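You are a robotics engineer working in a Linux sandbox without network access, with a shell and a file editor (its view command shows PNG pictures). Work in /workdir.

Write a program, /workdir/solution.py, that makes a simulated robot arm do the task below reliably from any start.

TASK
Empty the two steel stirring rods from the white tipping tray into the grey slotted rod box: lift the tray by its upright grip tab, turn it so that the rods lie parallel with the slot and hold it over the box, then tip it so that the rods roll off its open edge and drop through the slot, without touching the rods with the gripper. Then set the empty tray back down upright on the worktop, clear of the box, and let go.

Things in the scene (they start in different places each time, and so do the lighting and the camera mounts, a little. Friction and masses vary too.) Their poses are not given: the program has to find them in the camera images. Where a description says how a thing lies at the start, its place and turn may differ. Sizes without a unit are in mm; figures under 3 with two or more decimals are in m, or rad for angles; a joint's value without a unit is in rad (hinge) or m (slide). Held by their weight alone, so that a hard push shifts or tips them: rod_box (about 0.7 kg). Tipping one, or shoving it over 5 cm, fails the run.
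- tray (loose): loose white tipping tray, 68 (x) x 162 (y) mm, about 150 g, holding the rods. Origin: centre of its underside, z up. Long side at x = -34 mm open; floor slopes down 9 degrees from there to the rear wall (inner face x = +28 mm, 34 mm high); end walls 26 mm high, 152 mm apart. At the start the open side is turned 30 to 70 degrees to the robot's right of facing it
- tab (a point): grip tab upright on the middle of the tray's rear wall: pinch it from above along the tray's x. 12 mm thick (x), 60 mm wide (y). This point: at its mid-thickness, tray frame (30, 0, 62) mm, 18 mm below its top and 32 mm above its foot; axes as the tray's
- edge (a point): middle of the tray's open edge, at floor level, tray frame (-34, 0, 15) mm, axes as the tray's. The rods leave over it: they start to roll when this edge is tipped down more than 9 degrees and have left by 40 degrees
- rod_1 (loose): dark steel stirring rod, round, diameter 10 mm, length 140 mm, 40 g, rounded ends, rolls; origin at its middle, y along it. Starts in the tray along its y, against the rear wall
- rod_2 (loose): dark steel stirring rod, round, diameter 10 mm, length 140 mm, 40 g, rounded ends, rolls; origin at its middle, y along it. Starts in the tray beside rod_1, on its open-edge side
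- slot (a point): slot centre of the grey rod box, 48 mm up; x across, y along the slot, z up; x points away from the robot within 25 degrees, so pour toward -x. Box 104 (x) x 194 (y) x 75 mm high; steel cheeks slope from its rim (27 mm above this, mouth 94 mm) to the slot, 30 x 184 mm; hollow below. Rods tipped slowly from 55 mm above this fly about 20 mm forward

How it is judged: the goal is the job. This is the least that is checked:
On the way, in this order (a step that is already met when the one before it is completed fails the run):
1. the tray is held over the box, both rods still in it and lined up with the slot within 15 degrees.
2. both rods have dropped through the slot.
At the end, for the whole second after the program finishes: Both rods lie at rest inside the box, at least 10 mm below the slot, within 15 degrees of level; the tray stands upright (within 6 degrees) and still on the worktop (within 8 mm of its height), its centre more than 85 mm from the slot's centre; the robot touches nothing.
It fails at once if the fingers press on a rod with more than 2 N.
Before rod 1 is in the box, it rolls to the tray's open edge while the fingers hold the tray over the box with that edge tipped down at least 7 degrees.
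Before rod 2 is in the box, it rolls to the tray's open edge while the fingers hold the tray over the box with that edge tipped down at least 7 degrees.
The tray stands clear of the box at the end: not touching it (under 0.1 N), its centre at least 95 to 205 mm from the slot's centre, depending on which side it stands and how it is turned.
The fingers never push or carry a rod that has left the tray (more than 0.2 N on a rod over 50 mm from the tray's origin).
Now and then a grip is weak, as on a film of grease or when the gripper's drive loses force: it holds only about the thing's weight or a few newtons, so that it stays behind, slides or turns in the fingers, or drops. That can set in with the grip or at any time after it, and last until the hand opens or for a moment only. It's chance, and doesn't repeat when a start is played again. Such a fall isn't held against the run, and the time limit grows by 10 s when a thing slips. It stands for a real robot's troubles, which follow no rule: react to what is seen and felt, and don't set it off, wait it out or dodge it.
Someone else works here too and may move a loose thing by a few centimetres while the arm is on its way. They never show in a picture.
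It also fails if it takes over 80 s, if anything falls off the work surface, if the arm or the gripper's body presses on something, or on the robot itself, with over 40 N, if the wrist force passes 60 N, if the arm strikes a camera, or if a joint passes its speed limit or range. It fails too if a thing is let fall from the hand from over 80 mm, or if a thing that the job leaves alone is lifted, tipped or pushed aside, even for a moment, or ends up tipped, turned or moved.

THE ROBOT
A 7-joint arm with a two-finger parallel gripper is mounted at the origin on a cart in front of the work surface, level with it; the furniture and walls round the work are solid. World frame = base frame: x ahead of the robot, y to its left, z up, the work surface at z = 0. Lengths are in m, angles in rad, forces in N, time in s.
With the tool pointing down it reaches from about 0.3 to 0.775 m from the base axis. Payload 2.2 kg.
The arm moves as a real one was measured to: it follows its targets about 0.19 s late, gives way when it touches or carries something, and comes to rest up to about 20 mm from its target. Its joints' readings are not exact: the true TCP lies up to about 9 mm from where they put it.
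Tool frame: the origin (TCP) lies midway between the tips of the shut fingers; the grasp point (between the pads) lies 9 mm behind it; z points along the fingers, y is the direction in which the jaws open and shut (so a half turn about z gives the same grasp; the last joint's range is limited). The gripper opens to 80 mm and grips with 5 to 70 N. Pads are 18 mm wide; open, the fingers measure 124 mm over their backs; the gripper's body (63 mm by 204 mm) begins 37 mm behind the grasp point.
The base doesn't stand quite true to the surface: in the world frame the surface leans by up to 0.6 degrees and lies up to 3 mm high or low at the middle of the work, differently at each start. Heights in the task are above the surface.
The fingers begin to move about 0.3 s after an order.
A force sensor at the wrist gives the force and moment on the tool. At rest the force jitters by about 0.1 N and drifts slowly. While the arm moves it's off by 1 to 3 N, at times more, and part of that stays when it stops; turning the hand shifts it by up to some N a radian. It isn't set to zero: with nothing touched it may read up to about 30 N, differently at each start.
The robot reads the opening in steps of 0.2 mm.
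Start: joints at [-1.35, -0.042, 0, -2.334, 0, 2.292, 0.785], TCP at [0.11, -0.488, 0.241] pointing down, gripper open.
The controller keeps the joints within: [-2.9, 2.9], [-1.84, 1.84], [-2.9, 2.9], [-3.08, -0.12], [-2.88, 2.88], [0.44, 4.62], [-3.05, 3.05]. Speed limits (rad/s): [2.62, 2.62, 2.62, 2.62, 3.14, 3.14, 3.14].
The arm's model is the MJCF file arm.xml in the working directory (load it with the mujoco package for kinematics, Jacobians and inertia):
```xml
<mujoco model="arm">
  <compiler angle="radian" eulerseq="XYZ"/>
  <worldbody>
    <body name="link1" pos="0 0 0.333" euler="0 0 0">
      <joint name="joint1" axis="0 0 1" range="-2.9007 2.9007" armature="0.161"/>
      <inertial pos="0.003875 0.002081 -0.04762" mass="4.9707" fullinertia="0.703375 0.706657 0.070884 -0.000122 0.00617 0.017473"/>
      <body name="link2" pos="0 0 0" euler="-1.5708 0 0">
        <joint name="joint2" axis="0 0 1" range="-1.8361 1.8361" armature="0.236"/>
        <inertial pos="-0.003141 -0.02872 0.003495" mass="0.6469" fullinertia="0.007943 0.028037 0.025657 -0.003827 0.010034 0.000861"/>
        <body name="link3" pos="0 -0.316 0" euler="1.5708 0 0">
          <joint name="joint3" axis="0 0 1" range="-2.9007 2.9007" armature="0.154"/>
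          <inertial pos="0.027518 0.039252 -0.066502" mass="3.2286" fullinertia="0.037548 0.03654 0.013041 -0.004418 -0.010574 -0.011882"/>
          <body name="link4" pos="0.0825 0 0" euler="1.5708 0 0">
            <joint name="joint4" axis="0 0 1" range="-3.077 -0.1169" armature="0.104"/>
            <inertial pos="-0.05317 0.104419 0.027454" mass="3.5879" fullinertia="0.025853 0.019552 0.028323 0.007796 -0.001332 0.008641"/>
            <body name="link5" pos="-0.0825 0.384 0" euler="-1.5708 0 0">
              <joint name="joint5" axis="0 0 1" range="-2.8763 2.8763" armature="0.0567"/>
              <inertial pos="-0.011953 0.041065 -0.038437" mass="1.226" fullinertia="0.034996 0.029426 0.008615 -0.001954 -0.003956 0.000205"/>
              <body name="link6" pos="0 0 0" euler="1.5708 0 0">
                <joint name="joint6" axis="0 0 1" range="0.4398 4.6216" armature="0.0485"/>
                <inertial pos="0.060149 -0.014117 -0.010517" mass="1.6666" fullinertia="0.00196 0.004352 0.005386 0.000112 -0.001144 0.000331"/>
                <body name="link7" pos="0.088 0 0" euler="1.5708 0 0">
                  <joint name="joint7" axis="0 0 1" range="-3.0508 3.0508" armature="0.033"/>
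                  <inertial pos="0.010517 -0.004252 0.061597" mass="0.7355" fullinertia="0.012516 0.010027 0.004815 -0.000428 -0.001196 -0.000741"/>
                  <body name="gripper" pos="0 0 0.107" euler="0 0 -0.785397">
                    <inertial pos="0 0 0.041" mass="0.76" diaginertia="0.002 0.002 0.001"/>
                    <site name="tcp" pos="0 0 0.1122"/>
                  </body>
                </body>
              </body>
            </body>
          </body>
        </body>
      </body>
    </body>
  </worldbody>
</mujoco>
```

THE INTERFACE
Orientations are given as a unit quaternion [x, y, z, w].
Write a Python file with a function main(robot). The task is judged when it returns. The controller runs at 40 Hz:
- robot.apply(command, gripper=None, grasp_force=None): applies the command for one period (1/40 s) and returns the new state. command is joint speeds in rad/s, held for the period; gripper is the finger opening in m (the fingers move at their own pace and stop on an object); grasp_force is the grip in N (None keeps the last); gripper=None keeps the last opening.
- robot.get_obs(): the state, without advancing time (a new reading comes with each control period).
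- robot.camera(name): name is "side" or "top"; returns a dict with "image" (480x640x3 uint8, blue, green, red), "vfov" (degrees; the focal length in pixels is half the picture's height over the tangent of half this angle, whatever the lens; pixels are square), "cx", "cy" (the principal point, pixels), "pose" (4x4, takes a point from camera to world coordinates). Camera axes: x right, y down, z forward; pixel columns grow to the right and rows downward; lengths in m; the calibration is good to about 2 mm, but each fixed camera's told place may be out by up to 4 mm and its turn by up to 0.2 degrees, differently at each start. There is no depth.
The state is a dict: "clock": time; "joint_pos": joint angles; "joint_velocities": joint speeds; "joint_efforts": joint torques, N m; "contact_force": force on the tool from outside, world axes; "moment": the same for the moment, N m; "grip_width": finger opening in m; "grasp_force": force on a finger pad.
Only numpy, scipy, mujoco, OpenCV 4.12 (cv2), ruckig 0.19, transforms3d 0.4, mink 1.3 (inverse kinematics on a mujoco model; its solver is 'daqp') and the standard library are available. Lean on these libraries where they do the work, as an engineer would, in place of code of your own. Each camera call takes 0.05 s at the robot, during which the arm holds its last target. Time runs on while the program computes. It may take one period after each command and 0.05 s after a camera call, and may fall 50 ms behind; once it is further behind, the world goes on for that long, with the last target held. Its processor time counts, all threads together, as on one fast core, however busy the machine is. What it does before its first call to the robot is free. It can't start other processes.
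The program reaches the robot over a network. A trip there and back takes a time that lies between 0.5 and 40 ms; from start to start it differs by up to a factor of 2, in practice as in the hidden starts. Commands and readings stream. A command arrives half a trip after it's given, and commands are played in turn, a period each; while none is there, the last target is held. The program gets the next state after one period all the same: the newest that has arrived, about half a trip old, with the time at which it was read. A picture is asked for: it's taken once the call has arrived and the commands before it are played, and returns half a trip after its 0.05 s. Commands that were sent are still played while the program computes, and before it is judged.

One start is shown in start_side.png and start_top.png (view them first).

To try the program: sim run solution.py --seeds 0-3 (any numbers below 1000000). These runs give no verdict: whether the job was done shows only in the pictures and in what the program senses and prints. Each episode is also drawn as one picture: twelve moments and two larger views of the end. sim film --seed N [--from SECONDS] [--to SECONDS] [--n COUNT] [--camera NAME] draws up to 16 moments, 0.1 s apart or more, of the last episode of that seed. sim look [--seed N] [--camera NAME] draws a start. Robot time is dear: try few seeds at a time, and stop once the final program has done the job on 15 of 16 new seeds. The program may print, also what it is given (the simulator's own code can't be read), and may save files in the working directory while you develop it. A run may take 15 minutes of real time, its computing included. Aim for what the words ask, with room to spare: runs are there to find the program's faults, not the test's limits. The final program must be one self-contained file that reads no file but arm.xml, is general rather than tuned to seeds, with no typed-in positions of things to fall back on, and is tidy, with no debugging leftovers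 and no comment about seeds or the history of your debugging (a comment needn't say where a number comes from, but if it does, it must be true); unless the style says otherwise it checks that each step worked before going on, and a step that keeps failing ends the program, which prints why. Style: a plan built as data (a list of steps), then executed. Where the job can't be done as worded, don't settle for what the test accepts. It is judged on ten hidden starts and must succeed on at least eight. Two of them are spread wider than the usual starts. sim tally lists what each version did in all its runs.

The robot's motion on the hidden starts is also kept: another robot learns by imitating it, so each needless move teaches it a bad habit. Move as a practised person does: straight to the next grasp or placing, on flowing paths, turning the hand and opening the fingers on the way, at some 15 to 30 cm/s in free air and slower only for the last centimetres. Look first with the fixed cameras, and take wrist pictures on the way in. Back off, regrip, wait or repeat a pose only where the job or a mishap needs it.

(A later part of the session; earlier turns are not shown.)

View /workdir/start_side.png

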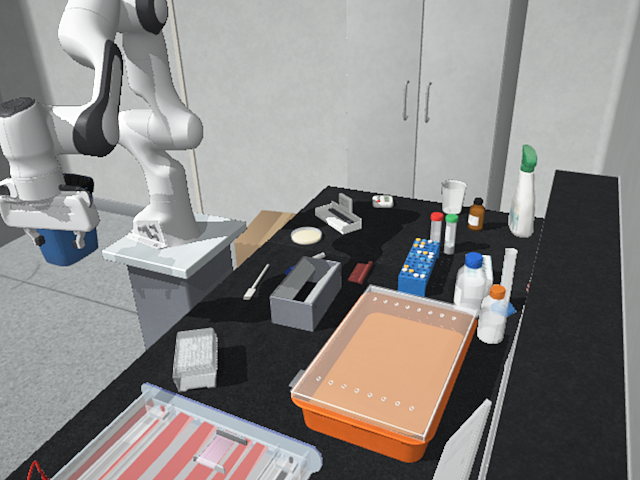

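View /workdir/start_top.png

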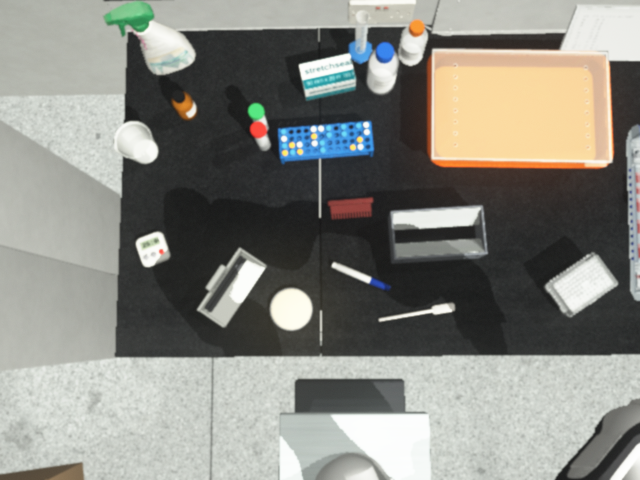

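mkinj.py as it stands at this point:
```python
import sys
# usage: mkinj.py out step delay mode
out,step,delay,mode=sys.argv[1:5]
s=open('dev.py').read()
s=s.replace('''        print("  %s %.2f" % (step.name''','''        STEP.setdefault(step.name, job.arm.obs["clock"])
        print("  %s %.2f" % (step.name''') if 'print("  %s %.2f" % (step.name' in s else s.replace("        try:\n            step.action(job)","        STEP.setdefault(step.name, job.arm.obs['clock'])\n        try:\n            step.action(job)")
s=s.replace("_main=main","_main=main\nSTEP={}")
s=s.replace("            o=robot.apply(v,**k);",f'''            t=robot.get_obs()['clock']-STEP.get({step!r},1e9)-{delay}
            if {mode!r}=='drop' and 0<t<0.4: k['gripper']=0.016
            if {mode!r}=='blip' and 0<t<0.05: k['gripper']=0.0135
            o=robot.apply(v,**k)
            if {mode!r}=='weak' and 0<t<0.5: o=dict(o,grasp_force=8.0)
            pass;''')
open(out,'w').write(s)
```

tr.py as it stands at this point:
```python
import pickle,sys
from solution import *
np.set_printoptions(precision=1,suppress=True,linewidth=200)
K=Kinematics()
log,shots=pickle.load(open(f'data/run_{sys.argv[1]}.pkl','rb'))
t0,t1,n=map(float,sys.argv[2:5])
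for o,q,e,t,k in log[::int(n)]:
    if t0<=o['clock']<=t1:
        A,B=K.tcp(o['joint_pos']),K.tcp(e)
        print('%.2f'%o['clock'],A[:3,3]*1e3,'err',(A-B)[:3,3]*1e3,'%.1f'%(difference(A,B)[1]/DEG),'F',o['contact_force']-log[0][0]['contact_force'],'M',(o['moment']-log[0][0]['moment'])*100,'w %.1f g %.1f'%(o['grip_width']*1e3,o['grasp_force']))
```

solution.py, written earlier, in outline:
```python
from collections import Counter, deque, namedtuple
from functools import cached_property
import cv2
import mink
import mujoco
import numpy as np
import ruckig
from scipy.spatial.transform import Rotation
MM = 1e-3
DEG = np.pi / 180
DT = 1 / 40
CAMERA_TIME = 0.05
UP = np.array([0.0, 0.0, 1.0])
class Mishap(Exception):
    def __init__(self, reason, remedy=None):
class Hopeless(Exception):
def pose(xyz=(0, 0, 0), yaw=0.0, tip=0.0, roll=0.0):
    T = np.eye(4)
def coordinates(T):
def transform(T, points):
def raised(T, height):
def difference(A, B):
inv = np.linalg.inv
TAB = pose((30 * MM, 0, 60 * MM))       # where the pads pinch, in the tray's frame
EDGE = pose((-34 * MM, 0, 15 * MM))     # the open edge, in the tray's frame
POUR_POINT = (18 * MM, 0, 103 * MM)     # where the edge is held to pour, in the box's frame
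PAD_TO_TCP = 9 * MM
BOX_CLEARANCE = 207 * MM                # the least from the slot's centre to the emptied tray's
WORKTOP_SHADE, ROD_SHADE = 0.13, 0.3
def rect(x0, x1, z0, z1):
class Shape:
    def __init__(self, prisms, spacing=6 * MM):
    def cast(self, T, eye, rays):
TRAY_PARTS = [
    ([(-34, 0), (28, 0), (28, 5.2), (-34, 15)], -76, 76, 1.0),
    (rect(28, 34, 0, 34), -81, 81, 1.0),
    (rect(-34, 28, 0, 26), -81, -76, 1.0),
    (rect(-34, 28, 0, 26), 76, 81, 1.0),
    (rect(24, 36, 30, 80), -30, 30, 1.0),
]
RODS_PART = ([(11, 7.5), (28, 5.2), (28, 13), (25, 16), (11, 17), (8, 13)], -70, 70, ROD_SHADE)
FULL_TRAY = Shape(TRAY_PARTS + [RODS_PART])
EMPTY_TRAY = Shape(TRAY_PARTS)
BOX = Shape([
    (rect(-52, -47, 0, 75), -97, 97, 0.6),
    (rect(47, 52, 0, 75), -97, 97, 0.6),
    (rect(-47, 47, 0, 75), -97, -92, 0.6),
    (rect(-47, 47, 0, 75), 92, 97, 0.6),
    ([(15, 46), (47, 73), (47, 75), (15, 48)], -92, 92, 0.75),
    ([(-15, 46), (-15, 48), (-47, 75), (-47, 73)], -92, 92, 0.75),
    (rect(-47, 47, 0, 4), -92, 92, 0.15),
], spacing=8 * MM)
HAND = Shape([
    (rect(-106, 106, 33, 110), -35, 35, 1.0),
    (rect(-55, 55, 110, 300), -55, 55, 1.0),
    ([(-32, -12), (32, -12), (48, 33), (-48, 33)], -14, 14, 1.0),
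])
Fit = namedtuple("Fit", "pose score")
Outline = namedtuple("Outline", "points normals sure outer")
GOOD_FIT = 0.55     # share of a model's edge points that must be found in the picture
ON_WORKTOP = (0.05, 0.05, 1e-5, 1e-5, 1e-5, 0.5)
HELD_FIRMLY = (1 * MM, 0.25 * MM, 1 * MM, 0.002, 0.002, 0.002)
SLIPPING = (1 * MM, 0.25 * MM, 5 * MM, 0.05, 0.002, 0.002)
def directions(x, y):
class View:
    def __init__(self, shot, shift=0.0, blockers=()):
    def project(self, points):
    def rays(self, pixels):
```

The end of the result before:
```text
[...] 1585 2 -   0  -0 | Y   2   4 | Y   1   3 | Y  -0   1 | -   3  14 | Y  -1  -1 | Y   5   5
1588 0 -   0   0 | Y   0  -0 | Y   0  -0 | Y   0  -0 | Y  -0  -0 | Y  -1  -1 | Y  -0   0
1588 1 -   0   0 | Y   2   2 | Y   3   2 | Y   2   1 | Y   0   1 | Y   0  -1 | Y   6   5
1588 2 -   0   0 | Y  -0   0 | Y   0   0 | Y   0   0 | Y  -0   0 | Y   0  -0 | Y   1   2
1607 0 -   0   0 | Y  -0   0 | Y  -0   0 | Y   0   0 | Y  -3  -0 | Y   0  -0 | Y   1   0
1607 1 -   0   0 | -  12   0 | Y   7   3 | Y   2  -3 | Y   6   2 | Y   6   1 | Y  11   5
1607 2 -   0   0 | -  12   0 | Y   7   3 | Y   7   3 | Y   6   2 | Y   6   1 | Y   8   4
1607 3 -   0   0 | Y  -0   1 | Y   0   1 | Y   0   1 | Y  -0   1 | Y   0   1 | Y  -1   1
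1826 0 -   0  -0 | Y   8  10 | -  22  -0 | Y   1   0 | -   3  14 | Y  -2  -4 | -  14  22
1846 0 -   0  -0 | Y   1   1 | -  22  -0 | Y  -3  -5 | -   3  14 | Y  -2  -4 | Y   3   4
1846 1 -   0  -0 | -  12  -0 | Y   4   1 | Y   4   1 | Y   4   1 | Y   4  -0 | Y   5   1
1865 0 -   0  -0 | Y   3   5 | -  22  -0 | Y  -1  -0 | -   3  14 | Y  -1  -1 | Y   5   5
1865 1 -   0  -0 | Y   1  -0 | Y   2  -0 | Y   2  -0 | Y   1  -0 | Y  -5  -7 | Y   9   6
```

```bash
cd /workdir; python mkdev.py; python mkinj.py i1.py "lift the tray" -0.0 drop; python mkinj.py i2.py "lift the tray" 0.35 weak; python mkinj.py i3.py "set it down" 0.55 drop
sim run i1.py --seeds 11; sim run i2.py --seeds 12; sim run i3.py --seeds 10;  sim run dev.py --seeds 13-18
```

```text
seed 11: ran (21.01 s, 0.55 s of it while the program computed)
  peaks (forces smoothed over 0.04 s; joint_speed as a share of its limit): {'wrist_N': 7.97, 'joint_speed': 0.34}
  printed:
      survey the worktop 0.00
          box 0.95 [5.7 1.8 0.2]
          tray 1.00 [ 4.7 -2.9  0.6]
      reach for the tab 0.12
          tray 1.00 [-0.5 -0.2  0.6]
      straddle the tab 3.59
          tray 0.99 [-0.   0.9  0. ]
      pinch the tab 4.53
          tray 0.99 [-6.7 -0.2 -0.6]
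      lift the tray 5.42
    5.8 s, lift the tray: the grip has gone weak.
      turn back 5.95
      put the tray down 5.95
    6.3 s, put the tray down: the tray slipped out of the fingers.
      open the fingers 6.42
      back off 6.42
      search for the tray 7.22
      reach for the tab 7.59
          tray 0.99 [-0.3  0.1  0.2]
      straddle the tab 7.92
          tray 1.00 [-0.2  0.6  0.2]
      pinch the tab 8.87
          tray 0.99 [-6.   0.3 -0.9]
      lift the tray 9.76
      carry it over the box 10.26
          box 0.89 [ 0.7  0.9 -0.9]
      pour the rods 12.59
      carry it back 14.74
      set it down 16.52
      let go 18.13
      withdraw 18.63
      confirm 19.51
          tray 1.00 [ 2.5  0.4 -0.6]
    Done: the tray was tipped over the slot, and stands empty and upright, clear of the box.
    WEAK 6.225 9.6667 4
    TAG 2057
seed 11 drawn, picture: /workdir/pics/film_35_11.png
1 run
seed 12: ran (19.52 s, 0.4 s of it while the program computed)
  peaks (forces smoothed over 0.04 s; joint_speed as a share of its limit): {'wrist_N': 10.16, 'joint_speed': 0.58}
  printed:
      survey the worktop 0.00
          box 0.97 [-3.1 -6.   0.3]
          tray 0.93 [-4.2  3.3  0.6]
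      reach for the tab 0.12
          tray 0.94 [1.1 2.2 0.5]
      straddle the tab 3.58
          tray 0.93 [ 0.1  0.2 -0.1]
      pinch the tab 4.53
          tray 0.94 [ 4.5  1.5 -1.3]
      lift the tray 5.39
    5.5 s, lift the tray: the grip has gone weak.
      turn back 5.69
      put the tray down 5.69
      open the fingers 6.49
      see how the tray stands 6.99
          tray 0.95 [-0.2 -0.4 -0.2]
      straddle the tab 7.06
          tray 0.95 [-0.  0.  0.]
      pinch the tab 7.47
          tray 0.99 [ 4.5  1.3 -1.6]
      lift the tray 8.37
      carry it over the box 8.87
          box 0.96 [ 0.4 -1.1  0.8]
      pour the rods 11.05
      carry it back 13.20
      set it down 15.12
      let go 16.67
      withdraw 17.17
      confirm 18.02
          tray 1.00 [ 1.4 -2.1 -0.2]
    Done: the tray was tipped over the slot, and stands empty and upright, clear of the box.
    WEAK 5.5667 6.4917 39
    TAG 2076
seed 12 drawn, picture: /workdir/pics/film_36_12.png
1 run
seed 10: ran (14.94 s, 0.39 s of it while the program computed)
  peaks (forces smoothed over 0.04 s; joint_speed as a share of its limit): {'wrist_N': 10.53, 'joint_speed': 0.38}
  printed:
      survey the worktop 0.00
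          box 0.99 [-6.1  5.7  0.7]
          tray 0.91 [ 1.3 10.1  0.1]
      reach for the tab 0.12
          tray 0.97 [ 0.1  0.4 -0. ]
      straddle the tab 3.35
          tray 0.94 [-0.1  0.2  0.1]
      pinch the tab 4.28
          tray 0.95 [ 4.6  0.8 -2. ]
      lift the tray 5.17
      carry it over the box 5.67
          box 1.00 [ 0.5 -0.6  1. ]
      pour the rods 7.38
      carry it back 9.53
      set it down 10.71
      let go 12.10
      withdraw 12.60
      confirm 13.45
          tray 0.95 [ 2.5 -2.7 -0.2]
    Done: the tray was tipped over the slot, and stands empty and upright, clear of the box.
    TAG 2098
seed 10 drawn, picture: /workdir/pics/film_37_10.png
1 run
seed 13: ran (18.02 s, 0.39 s of it while the program computed)
  peaks (forces smoothed over 0.04 s; joint_speed as a share of its limit): {'wrist_N': 7.22, 'joint_speed': 0.59}; upsets: ['rod_box was moved 32 mm at 7.3 s']
  printed:
      survey the worktop 0.00
          box 0.98 [-10.    7.2  -0.1]
          tray 0.99 [-2.5  7.3  0.4]
      reach for the tab 0.12
          tray 0.99 [-0.5 -2.7  0.3]
      straddle the tab 3.58
          tray 0.99 [ 0.1 -0.4 -0.1]
      pinch the tab 4.53
          tray 0.99 [ 4.   0.2 -1.1]
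      lift the tray 5.41
      carry it over the box 5.91
          box 0.87 [-13.9 -27.   -0.5]
          box 0.88 [ 0.1 -0.1 -0.1]
      pour the rods 9.03
      carry it back 11.18
      set it down 13.41
    14.9 s, set it down: the hand or the tray bumped into something.
      open the fingers 15.10
      see how the tray stands 15.60
          tray 1.00 [ 1.1 -1.4 -0.5]
      let go 15.67
      withdraw 15.67
      confirm 16.52
          tray 1.00 [ 0.1  0.9 -0.1]
    Done: the tray was tipped over the slot, and stands empty and upright, clear of the box.
    TAG 2121
seed 14: ran (17.68 s, 0.44 s of it while the program computed)
  peaks (forces smoothed over 0.04 s; joint_speed as a share of its limit): {'wrist_N': 11.9, 'joint_speed': 0.41}
  printed:
      survey the worktop 0.00
          box 0.87 [ -2.3 -12.7  -0.1]
          tray 0.99 [-6.4 -7.  -0.3]
      reach for the tab 0.12
          tray 0.99 [ 0.6  2.  -0.3]
      straddle the tab 3.73
          tray 1.00 [-0.   0.1 -0. ]
      pinch the tab 4.67
          tray 0.98 [ 6.1  1.3 -2.3]
      lift the tray 5.53
      carry it over the box 6.03
          box 0.97 [ 0.8 -1.4 -0.4]
      pour the rods 8.94
      carry it back 11.09
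      set it down 13.34
      let go 14.88
      withdraw 15.35
      confirm 16.20
          tray 1.00 [ 1.4 -2.4  0.1]
    Done: the tray was tipped over the slot, and stands empty and upright, clear of the box.
    TAG 2124
seed 15: ran (17.88 s, 0.37 s of it while the program computed)
  peaks (forces smoothed over 0.04 s; joint_speed as a share of its limit): {'wrist_N': 10.21, 'joint_speed': 0.54}
  printed:
      survey the worktop 0.00
          box 0.98 [ 7.1 -5.8  0.2]
          tray 0.99 [-2.7 -3.5 -0.7]
      reach for the tab 0.12
          tray 1.00 [ 0.2  2.3 -0.7]
      straddle the tab 4.02
          tray 1.00 [0.  0.2 0.2]
      pinch the tab 4.95
          tray 1.00 [ 3.2  1.8 -1.2]
      lift the tray 5.81
      carry it over the box 6.31
          box 0.98 [ 2.2 -0.8  0.5]
      pour the rods 9.10
      carry it back 11.22
      set it down 13.45
      let go 15.08
      withdraw 15.56
      confirm 16.41
          tray 1.00 [ 2.1 -0.8 -1.1]
    Done: the tray was tipped over the slot, and stands empty and upright, clear of the box.
    TAG 2122
seed 16: ran (16.08 s, 0.49 s of it while the program computed)
  peaks (forces smoothed over 0.04 s; joint_speed as a share of its limit): {'wrist_N': 6.71, 'joint_speed': 0.57}; upsets: ['rod_box was moved 20 mm at 5.9 s']
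  printed:
      survey the worktop 0.00
          box 0.95 [ 1.9  0.6 -0. ]
          tray 0.99 [ 3.2  1.6 -0. ]
      reach for the tab 0.12
          tray 0.99 [ 1.   1.2 -0. ]
      straddle the tab 2.53
          tray 1.00 [0.1 0.8 0. ]
      pinch the tab 3.48
          tray 1.00 [ 2.3  0.4 -1.2]
      lift the tray 4.37
      carry it over the box 4.87
          box 0.99 [20.1 -2.2  0.6]
          box 0.93 [ 0.9 -0.3 -0.5]
      pour the rods 7.68
      carry it back 9.83
      set it down 11.68
      let go 13.22
      withdraw 13.72
      confirm 14.57
          tray 1.00 [-0.5 -2.  -0.9]
    Done: the tray was tipped over the slot, and stands empty and upright, clear of the box.
    TAG 2123
seed 17: ran (17.84 s, 0.41 s of it while the program computed)
  peaks (forces smoothed over 0.04 s; joint_speed as a share of its limit): {'wrist_N': 8.91, 'joint_speed': 0.51}
  printed:
      survey the worktop 0.00
          box 1.00 [  5.3 -10.1   0.5]
          tray 1.00 [-6.4 -4.  -0.3]
      reach for the tab 0.12
          tray 1.00 [ 0.4  2.9 -0.5]
      straddle the tab 3.74
          tray 0.99 [-0.1 -0.1  0.2]
      pinch the tab 4.68
          tray 1.00 [ 2.5  0.7 -1.4]
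      lift the tray 5.58
      carry it over the box 6.08
          box 1.00 [ 2.2 -1.   0.7]
      pour the rods 9.03
      carry it back 11.12
      set it down 13.43
      let go 15.02
      withdraw 15.52
      confirm 16.34
          tray 1.00 [ 1.9 -0.8 -0.9]
    Done: the tray was tipped over the slot, and stands empty and upright, clear of the box.
    TAG 2153
seed 18: ran (17.41 s, 0.51 s of it while the program computed)
  peaks (forces smoothed over 0.04 s; joint_speed as a share of its limit): {'wrist_N': 13.35, 'joint_speed': 0.57}; upsets: ['rod_box was moved 35 mm at 7.3 s']
  printed:
      survey the worktop 0.00
          box 0.99 [-11.1   5.9   0.1]
          tray 0.89 [-2.5  7.9  0.9]
      reach for the tab 0.12
          tray 0.99 [-1.9 -3.3  0.2]
      straddle the tab 3.84
          tray 0.97 [0.1 0.7 0.1]
      pinch the tab 4.78
          tray 0.95 [ 2.7  1.  -0.7]
      lift the tray 5.65
      carry it over the box 6.15
          box 0.99 [22.2 28.6  0.4]
          box 0.97 [-0.  -0.7  0.3]
      pour the rods 8.98
      carry it back 11.13
      set it down 13.01
      let go 14.60
      withdraw 15.07
      confirm 15.93
          tray 0.99 [ 2.6 -2.5 -0.8]
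    Done: the tray was tipped over the slot, and stands empty and upright, clear of the box.
    TAG 2161
seed 13 drawn, picture: /workdir/pics/film_43_13.png
seed 14 drawn, picture: /workdir/pics/film_43_14.png
seed 15 drawn, picture: /workdir/pics/film_43_15.png
seed 16 drawn, picture: /workdir/pics/film_43_16.png
seed 17 drawn, picture: /workdir/pics/film_43_17.png
seed 18 drawn, picture: /workdir/pics/film_43_18.png
6 run
```

```bash
cd /workdir; python tr.py 2121 13.9 15.6 2; python tr.py 2161 13.9 15.0 2; cat > off4.py <<'E'
import pickle,glob
from solution import *
np.set_printoptions(precision=1,suppress=True,linewidth=250)
K=Kinematics()
for f in sorted(glob.glob('data/run_*')):
    log,shots=pickle.load(open(f,'rb'))
    top=View(shots[0][1]);side=View(shots[1][1])
    tray=top.search(FULL_TRAY, WORK_MIDDLE, WORK_REACH, np.arange(0, 101, 8) * DEG).pose
    shift=(tray-side.follow(FULL_TRAY,tray).pose)[:3,3]
    n,r,o,hand,i=shots[4];T=View(r,shift,[(HAND,hand@TAB)]).follow(FULL_TRAY,tray).pose
    tcp=K.tcp(o['joint_pos']);g=inv(hand)@T
    print(f[-8:-4],'side',np.sign(round(tcp[:3,1]@T[:3,0])),coordinates(tray)[[0,1,3]]*(1e3,1e3,57),'tab-hand',coordinates(inv(hand@TAB)@T@TAB)*([1e3]*3+[57]*3),'q',np.array(o['joint_pos']))
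E
python off4.py
```

```text
13.93 [ 528.5 -156.8  127.2] err [-1.6 -1.9 -2.3] 0.7 F [ 1.2 -0.9 -0.5] M [-68.3 -23.   61.1] w 11.7 g 45.0
13.98 [ 528.9 -158.   119.1] err [-1.5 -1.3 -2.6] 0.6 F [ 0.9 -0.6 -0.5] M [-67.2 -21.9  61.8] w 11.7 g 45.0
14.03 [ 529.3 -158.4  110.4] err [-1.2 -0.5 -3. ] 0.5 F [ 1.5 -0.1 -1.1] M [-62.7 -22.8  63. ] w 11.7 g 45.0
14.15 [ 530.1 -157.8   89.9] err [-0.5  1.1 -3.8] 0.4 F [ 1.   0.2 -2.2] M [-59.  -22.9  62. ] w 11.7 g 45.0
14.20 [ 530.3 -157.5   82. ] err [-0.4  1.5 -6.9] 0.4 F [ 0.9  0.8 -3.1] M [-58.6 -24.   62. ] w 11.7 g 45.0
14.25 [ 530.3 -157.5   75.6] err [ -0.3   1.6 -11.2] 0.4 F [ 1.3  0.  -3.3] M [-57.9 -21.8  61.5] w 11.7 g 45.0
14.30 [ 530.6 -157.6   70.8] err [ -0.    1.6 -10.4] 0.4 F [ 0.7  0.  -2.9] M [-59.2 -22.4  62.5] w 11.7 g 45.0
14.35 [ 531.  -157.8   67.6] err [ 0.4  1.4 -7.6] 0.4 F [ 1.5  0.1 -2.4] M [-58.7 -23.2  62.3] w 11.7 g 45.0
14.40 [ 531.3 -158.1   65.7] err [ 0.7  1.1 -4.8] 0.3 F [ 1.3  0.1 -1.7] M [-59.9 -23.4  62.3] w 11.7 g 45.0
14.45 [ 531.5 -158.5   64.6] err [ 1.   0.8 -2.3] 0.3 F [ 1.5 -0.  -1.8] M [-59.4 -22.9  61.4] w 11.7 g 45.0
14.50 [ 531.6 -158.8   63.9] err [ 1.1  0.5 -0.2] 0.2 F [ 1.2  0.3 -1.4] M [-59.5 -21.5  62.3] w 11.7 g 45.0
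14.55 [ 531.7 -159.1   63.4] err [1.2 0.2 1.5] 0.2 F [ 1.5  0.2 -1.7] M [-59.2 -22.2  62.9] w 11.7 g 45.0
14.60 [ 531.8 -159.4   62.7] err [ 1.3 -0.1  2.7] 0.1 F [ 1.7 -0.2 -1.6] M [-59.5 -21.9  60.8] w 11.7 g 45.0
14.65 [ 531.7 -159.6   61.7] err [ 1.3 -0.3  3.4] 0.1 F [ 1.3 -0.  -1.3] M [-59.4 -21.9  62. ] w 11.7 g 45.0
14.70 [ 531.7 -159.7   60.3] err [ 1.2 -0.4  3.6] 0.1 F [ 1.2 -0.2 -1.4] M [-58.6 -21.8  62.3] w 11.7 g 45.0
14.75 [ 531.5 -159.8   58.7] err [ 1.  -0.5  3.5] 0.1 F [ 0.8  0.1 -1.1] M [-60.9 -21.5  61.4] w 11.7 g 45.0
14.80 [ 531.3 -159.8   56.7] err [ 0.8 -0.6  3. ] 0.1 F [ 1.1 -0.1 -1.5] M [-60.3 -22.5  61.7] w 11.7 g 45.0
14.85 [ 531.  -159.8   54.6] err [ 0.6 -0.5  2.4] 0.1 F [ 1.  -0.1 -1.4] M [-60.6 -22.3  62.1] w 11.7 g 45.0
14.90 [ 530.7 -159.7   52.4] err [ 0.2 -0.4  1.6] 0.1 F [ 0.8 -0.1 -1.5] M [-59.3 -22.4  62.1] w 11.7 g 45.0
14.95 [ 531.1 -159.5   51.1] err [ 0.7 -0.2  1.8] 0.1 F [-0.8  0.5  8. ] M [-88.3  77.8  56.3] w 11.7 g 45.4
15.00 [ 531.5 -159.7   51.4] err [ 1.1 -0.4  3.4] 0.2 F [-0.3  0.6  6.9] M [-75.9  66.1  57.4] w 11.7 g 45.3
15.05 [ 531.8 -159.9   51.6] err [ 1.4 -0.7  5. ] 0.2 F [-0.1  0.4  6. ] M [-61.4  50.3  57.3] w 11.7 g 45.2
15.10 [ 531.8 -160.    51.6] err [ 1.4 -0.7  6.2] 0.2 F [-0.3  0.5  5.7] M [-63.3  47.2  56.6] w 11.7 g 45.2
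15.15 [ 531.8 -160.    51.6] err [ 1.4 -0.7  7.1] 0.2 F [-0.2  0.4  5.4] M [-65.5  47.7  57.3] w 11.7 g 45.2
15.20 [ 531.8 -160.    51.6] err [ 1.4 -0.7  7.6] 0.2 F [-0.2  0.5  5.1] M [-65.8  49.   56.6] w 11.7 g 45.2
15.25 [ 531.8 -160.    51.6] err [ 1.4 -0.7  7.9] 0.2 F [0.2 0.6 6. ] M [-68.5  41.8  57.5] w 11.7 g 45.2
15.30 [ 531.8 -160.    51.5] err [ 1.4 -0.7  8.1] 0.2 F [0.5 0.7 6.5] M [-70.1  40.2  57.8] w 11.7 g 45.2
15.35 [ 531.9 -159.9   51.5] err [ 1.4 -0.6  8.1] 0.2 F [0.3 0.3 7.1] M [-71.5  41.8  57.7] w 11.7 g 45.2
15.40 [ 531.9 -159.9   51.4] err [ 1.5 -0.6  8.1] 0.3 F [0.3 0.7 7.6] M [-72.3  47.9  56.7] w 11.7 g 45.3
15.45 [ 531.9 -159.8   51. ] err [ 1.5 -0.6  7.8] 0.3 F [ 1.  -0.2  1.3] M [-62.3 -22.9  61.5] w 12.9 g 0.0
15.50 [ 531.8 -159.6   49.3] err [ 1.3 -0.3  6.1] 0.3 F [1.  0.3 0.6] M [-59.1 -20.7  60.8] w 16.5 g 0.0
15.55 [ 531.3 -159.3   46.6] err [ 0.9 -0.1  3.4] 0.2 F [ 0.6 -0.   0.7] M [-60.1 -20.   61. ] w 20.9 g 0.0
15.60 [ 530.6 -159.1   43.5] err [0.2 0.2 0.3] 0.2 F [ 0.9 -0.1  0.2] M [-60.5 -20.6  62.2] w 25.9 g 0.0
13.90 [ 450.1 -105.5   70.6] err [ -1.4   1.4 -10.5] 0.5 F [ 1.   0.3 -2.3] M [-11.4   6.7 -13.9] w 11.7 g 45.0
13.95 [ 451.  -105.5   67.7] err [-0.4  1.3 -7.4] 0.5 F [ 0.8 -0.1 -2.3] M [-13.    3.5 -12.5] w 11.7 g 45.0
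14.00 [ 451.9 -105.7   66. ] err [ 0.6  1.2 -4.4] 0.4 F [ 1.1 -0.3 -2.1] M [-13.    0.8 -13.8] w 11.7 g 45.0
14.05 [ 452.8 -105.9   65.1] err [ 1.5  1.  -1.7] 0.3 F [ 0.9 -0.6 -1.6] M [-13.5   0.9 -14.1] w 11.7 g 45.0
14.10 [ 453.5 -106.    64.5] err [2.3 0.8 0.5] 0.3 F [ 1.1 -0.7 -1.5] M [-12.6   1.6 -14.3] w 11.7 g 45.0
14.15 [ 453.8 -106.1   63.8] err [2.7 0.7 2.1] 0.3 F [ 1.  -0.6 -1.3] M [-11.6   0.9 -12.9] w 11.7 g 45.0
14.20 [ 454.  -106.2   63. ] err [2.9 0.6 3.1] 0.3 F [ 1.3 -0.7 -1.1] M [-12.2   1.9 -13.9] w 11.7 g 45.0
14.25 [ 453.9 -106.3   61.8] err [2.8 0.5 3.7] 0.3 F [ 1.2 -0.3 -1.3] M [-11.8   1.8 -13.7] w 11.7 g 45.0
14.30 [ 453.6 -106.4   60.3] err [2.5 0.3 3.7] 0.3 F [ 1.2 -0.1 -1.3] M [-10.2   1.7 -12.9] w 11.7 g 45.0
14.35 [ 453.3 -106.6   58.5] err [2.2 0.2 3.5] 0.2 F [ 0.5  0.  -0.9] M [-11.3   2.5 -13.5] w 11.7 g 45.0
14.40 [ 452.8 -106.7   56.5] err [1.7 0.1 3. ] 0.2 F [ 0.6 -0.3 -1.1] M [-11.4   3.6 -13.4] w 11.7 g 45.0
14.45 [ 452.4 -106.8   54.4] err [1.3 0.  2.3] 0.2 F [ 0.8 -0.2 -1.5] M [-13.4   2.9 -13.2] w 11.7 g 45.0
14.50 [ 452.  -106.8   52.2] err [ 0.9 -0.1  1.6] 0.1 F [ 0.8  0.1 -1.2] M [-11.4   3.1 -13.2] w 11.7 g 45.0
14.55 [ 452.1 -106.9   50.8] err [ 1.  -0.1  1.6] 0.2 F [ 1.1 -0.8  2.4] M [-12.3  13.7 -10.6] w 11.7 g 45.0
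14.60 [ 452.6 -107.    50.8] err [ 1.5 -0.3  3. ] 0.3 F [-0.5  0.6  5.2] M [ 13.5  55.4 -13.1] w 11.7 g 45.0
14.65 [ 452.7 -107.    50.8] err [ 1.6 -0.3  4.4] 0.3 F [-1.5  1.1  7.4] M [ 26.9  70.3 -14.4] w 11.7 g 45.0
14.70 [ 452.8 -107.    50.8] err [ 1.7 -0.2  5.6] 0.4 F [-2.5  0.7  8.8] M [ 23.4  93.7 -13.5] w 11.7 g 45.0
14.75 [ 452.8 -106.9   50.8] err [ 1.7 -0.2  6.4] 0.4 F [-2.8  0.7 10. ] M [ 27.  107.6 -13.9] w 11.7 g 45.0
14.80 [ 452.8 -106.9   50.8] err [ 1.7 -0.2  6.8] 0.4 F [-2.9  1.  10.7] M [ 27.8 109.3 -15.1] w 11.7 g 45.0
14.85 [ 452.8 -106.9   50.8] err [ 1.7 -0.2  6.8] 0.4 F [-2.   0.8  7.7] M [ 25.5  94.3 -14.1] w 11.7 g 45.0
14.90 [ 452.8 -106.9   50.8] err [ 1.7 -0.2  6.4] 0.4 F [-0.4 -0.4  4.6] M [  7.9  53.8 -13.3] w 11.7 g 45.0
14.95 [ 452.8 -106.9   50.8] err [ 1.7 -0.2  5.6] 0.4 F [ 0.8  0.1 -0.3] M [-12.5   9.1 -12.4] w 13.4 g 0.0
15.00 [ 452.7 -107.    50.8] err [ 1.6 -0.2  4.5] 0.4 F [ 1.  -0.1  0.1] M [-12.2   3.9 -14.1] w 17.3 g 0.0
1297 side -1 [ 418.4 -265.9   51.4] tab-hand [ 7.1 -3.  -0.8 -1.4 -0.4 -0.1] q [ 0.5  0.6 -0.9 -2.3  0.9  2.5  0.3]
1298 side -1 [472.3 223.   72.9] tab-hand [ 5.2  0.7 -0.3 -1.7  0.  -0. ] q [ 0.5  0.5 -0.  -2.2 -0.   2.7  1.6]
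1301 side 1 [ 483.  -311.4   36.1] tab-hand [ 2.   1.4  0.1 -1.3 -0.  -0. ] q [-1.1  0.7  0.6 -2.  -0.6  2.5 -1.5]
1302 side 1 [427.1 270.8  38.8] tab-hand [ 2.2  0.1 -1.6 -1.1  0.1  0.2] q [-0.4  0.7  0.9 -2.2 -1.   2.4 -0.3]
1548 side -1 [427.1 270.8  38.8] tab-hand [ 2.9 -1.9  0.2 -1.4 -0.  -0. ] q [ 0.6  0.4  0.  -2.3 -0.   2.7  2.3]
1549 side 1 [ 483.  -311.4   36.1] tab-hand [ 1.9 -1.   0.4 -1.5  0.   0.1] q [-1.1  0.6  0.5 -2.1 -0.5  2.5 -1.6]
1554 side -1 [503.4 254.5  20.8] tab-hand [-4.8 -3.   0.2 -0.8 -0.1  0. ] q [ 0.2  0.6  0.3 -2.  -0.3  2.6  2.6]
1555 side 1 [518.9 -75.4  35.8] tab-hand [ 1.3  3.1  0.4 -1.7 -0.  -0. ] q [-0.1  0.5  0.  -2.2  0.   2.7 -1.5]
1582 side -1 [555.4  94.7  39.8] tab-hand [ 1.8  1.8  0.2 -1.4 -0.   0. ] q [-0.3  0.6  0.5 -2.  -0.5  2.5  2.2]
1585 side 1 [ 505.  -153.6   42.3] tab-hand [ 5.8  4.3  0.  -1.5 -0.1 -0. ] q [ 0.   0.5 -0.2 -2.2  0.3  2.7 -2. ]
1588 side -1 [545.5 199.2  46.8] tab-hand [ 0.   1.   0.2 -1.6 -0.   0. ] q [ 0.4  0.6 -0.  -2.   0.   2.6  1.9]
1607 side -1 [ 484.5 -154.5   76.2] tab-hand [ 7.   1.7  0.3 -2.1  0.1  0. ] q [-0.2  0.4 -0.  -2.4  0.   2.7  0.8]
1807 side -1 [508.1 187.8  20. ] tab-hand [-7.5  0.6  0.1 -0.5 -0.1 -0. ] q [ 0.4  0.5  0.  -2.1 -0.   2.6  2.3]
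1826 side 1 [516.3 -74.4  33.6] tab-hand [ 3.1 -1.4  0.1 -1.6  0.   0. ] q [-0.1  0.5  0.  -2.2 -0.   2.7 -1.5]
1846 side 1 [ 504.1 -173.2   34.2] tab-hand [ 4.3  2.1  0.2 -1.3 -0.  -0. ] q [-0.3  0.5  0.  -2.2  0.   2.7 -1.7]
1865 side 1 [ 435.8 -180.4   41.6] tab-hand [ 4.7 -1.   0.4 -1.9  0.  -0. ] q [-0.3  0.4 -0.  -2.4  0.   2.8 -1.8]
2057 side -1 [508.1 187.8  20. ] tab-hand [-7.5  0.7 -0.1 -0.6 -0.1 -0. ] q [ 0.4  0.5  0.  -2.1 -0.   2.6  2.3]
2076 side 1 [516.3 -74.4  33.6] tab-hand [ 2.6 -1.4 -0.  -1.4  0.   0. ] q [-0.1  0.5  0.  -2.2 -0.   2.7 -1.5]
2098 side -1 [559.   89.   39.6] tab-hand [ 3.5 -1.   0.  -1.9 -0.   0. ] q [ 0.2  0.6  0.  -2.  -0.   2.6  1.8]
2121 side 1 [ 504.1 -173.2   34.2] tab-hand [ 4.3  2.3  0.  -1.3  0.   0. ] q [-0.3  0.5  0.  -2.2 -0.   2.7 -1.7]
2122 side -1 [605.9 302.8  48.1] tab-hand [ 2.9 -1.3  0.2 -1.   0.   0.1] q [ 0.3  0.9  0.3 -1.5 -0.3  2.3  2.2]
2123 side -1 [ 494.8 -257.9   64.7] tab-hand [ 1.9  0.1 -0.  -1.3 -0.   0.1] q [ 0.1  0.6 -0.5 -2.2  0.5  2.6  0.4]
2124 side 1 [ 435.8 -180.4   41.6] tab-hand [ 4.7 -1.3  0.1 -1.8  0.  -0. ] q [-0.3  0.4 -0.  -2.4  0.   2.8 -1.8]
2153 side -1 [508.8 250.5  56.9] tab-hand [ 1.9 -2.7  0.2 -1.5  0.   0.1] q [ 0.2  0.6  0.3 -2.  -0.3  2.6  2. ]
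2161 side 1 [ 429.2 -124.8   47.6] tab-hand [ 4.7  4.6  0.2 -0.6  0.1  0. ] q [-0.5  0.3  0.2 -2.5 -0.2  2.8 -1.7]
```

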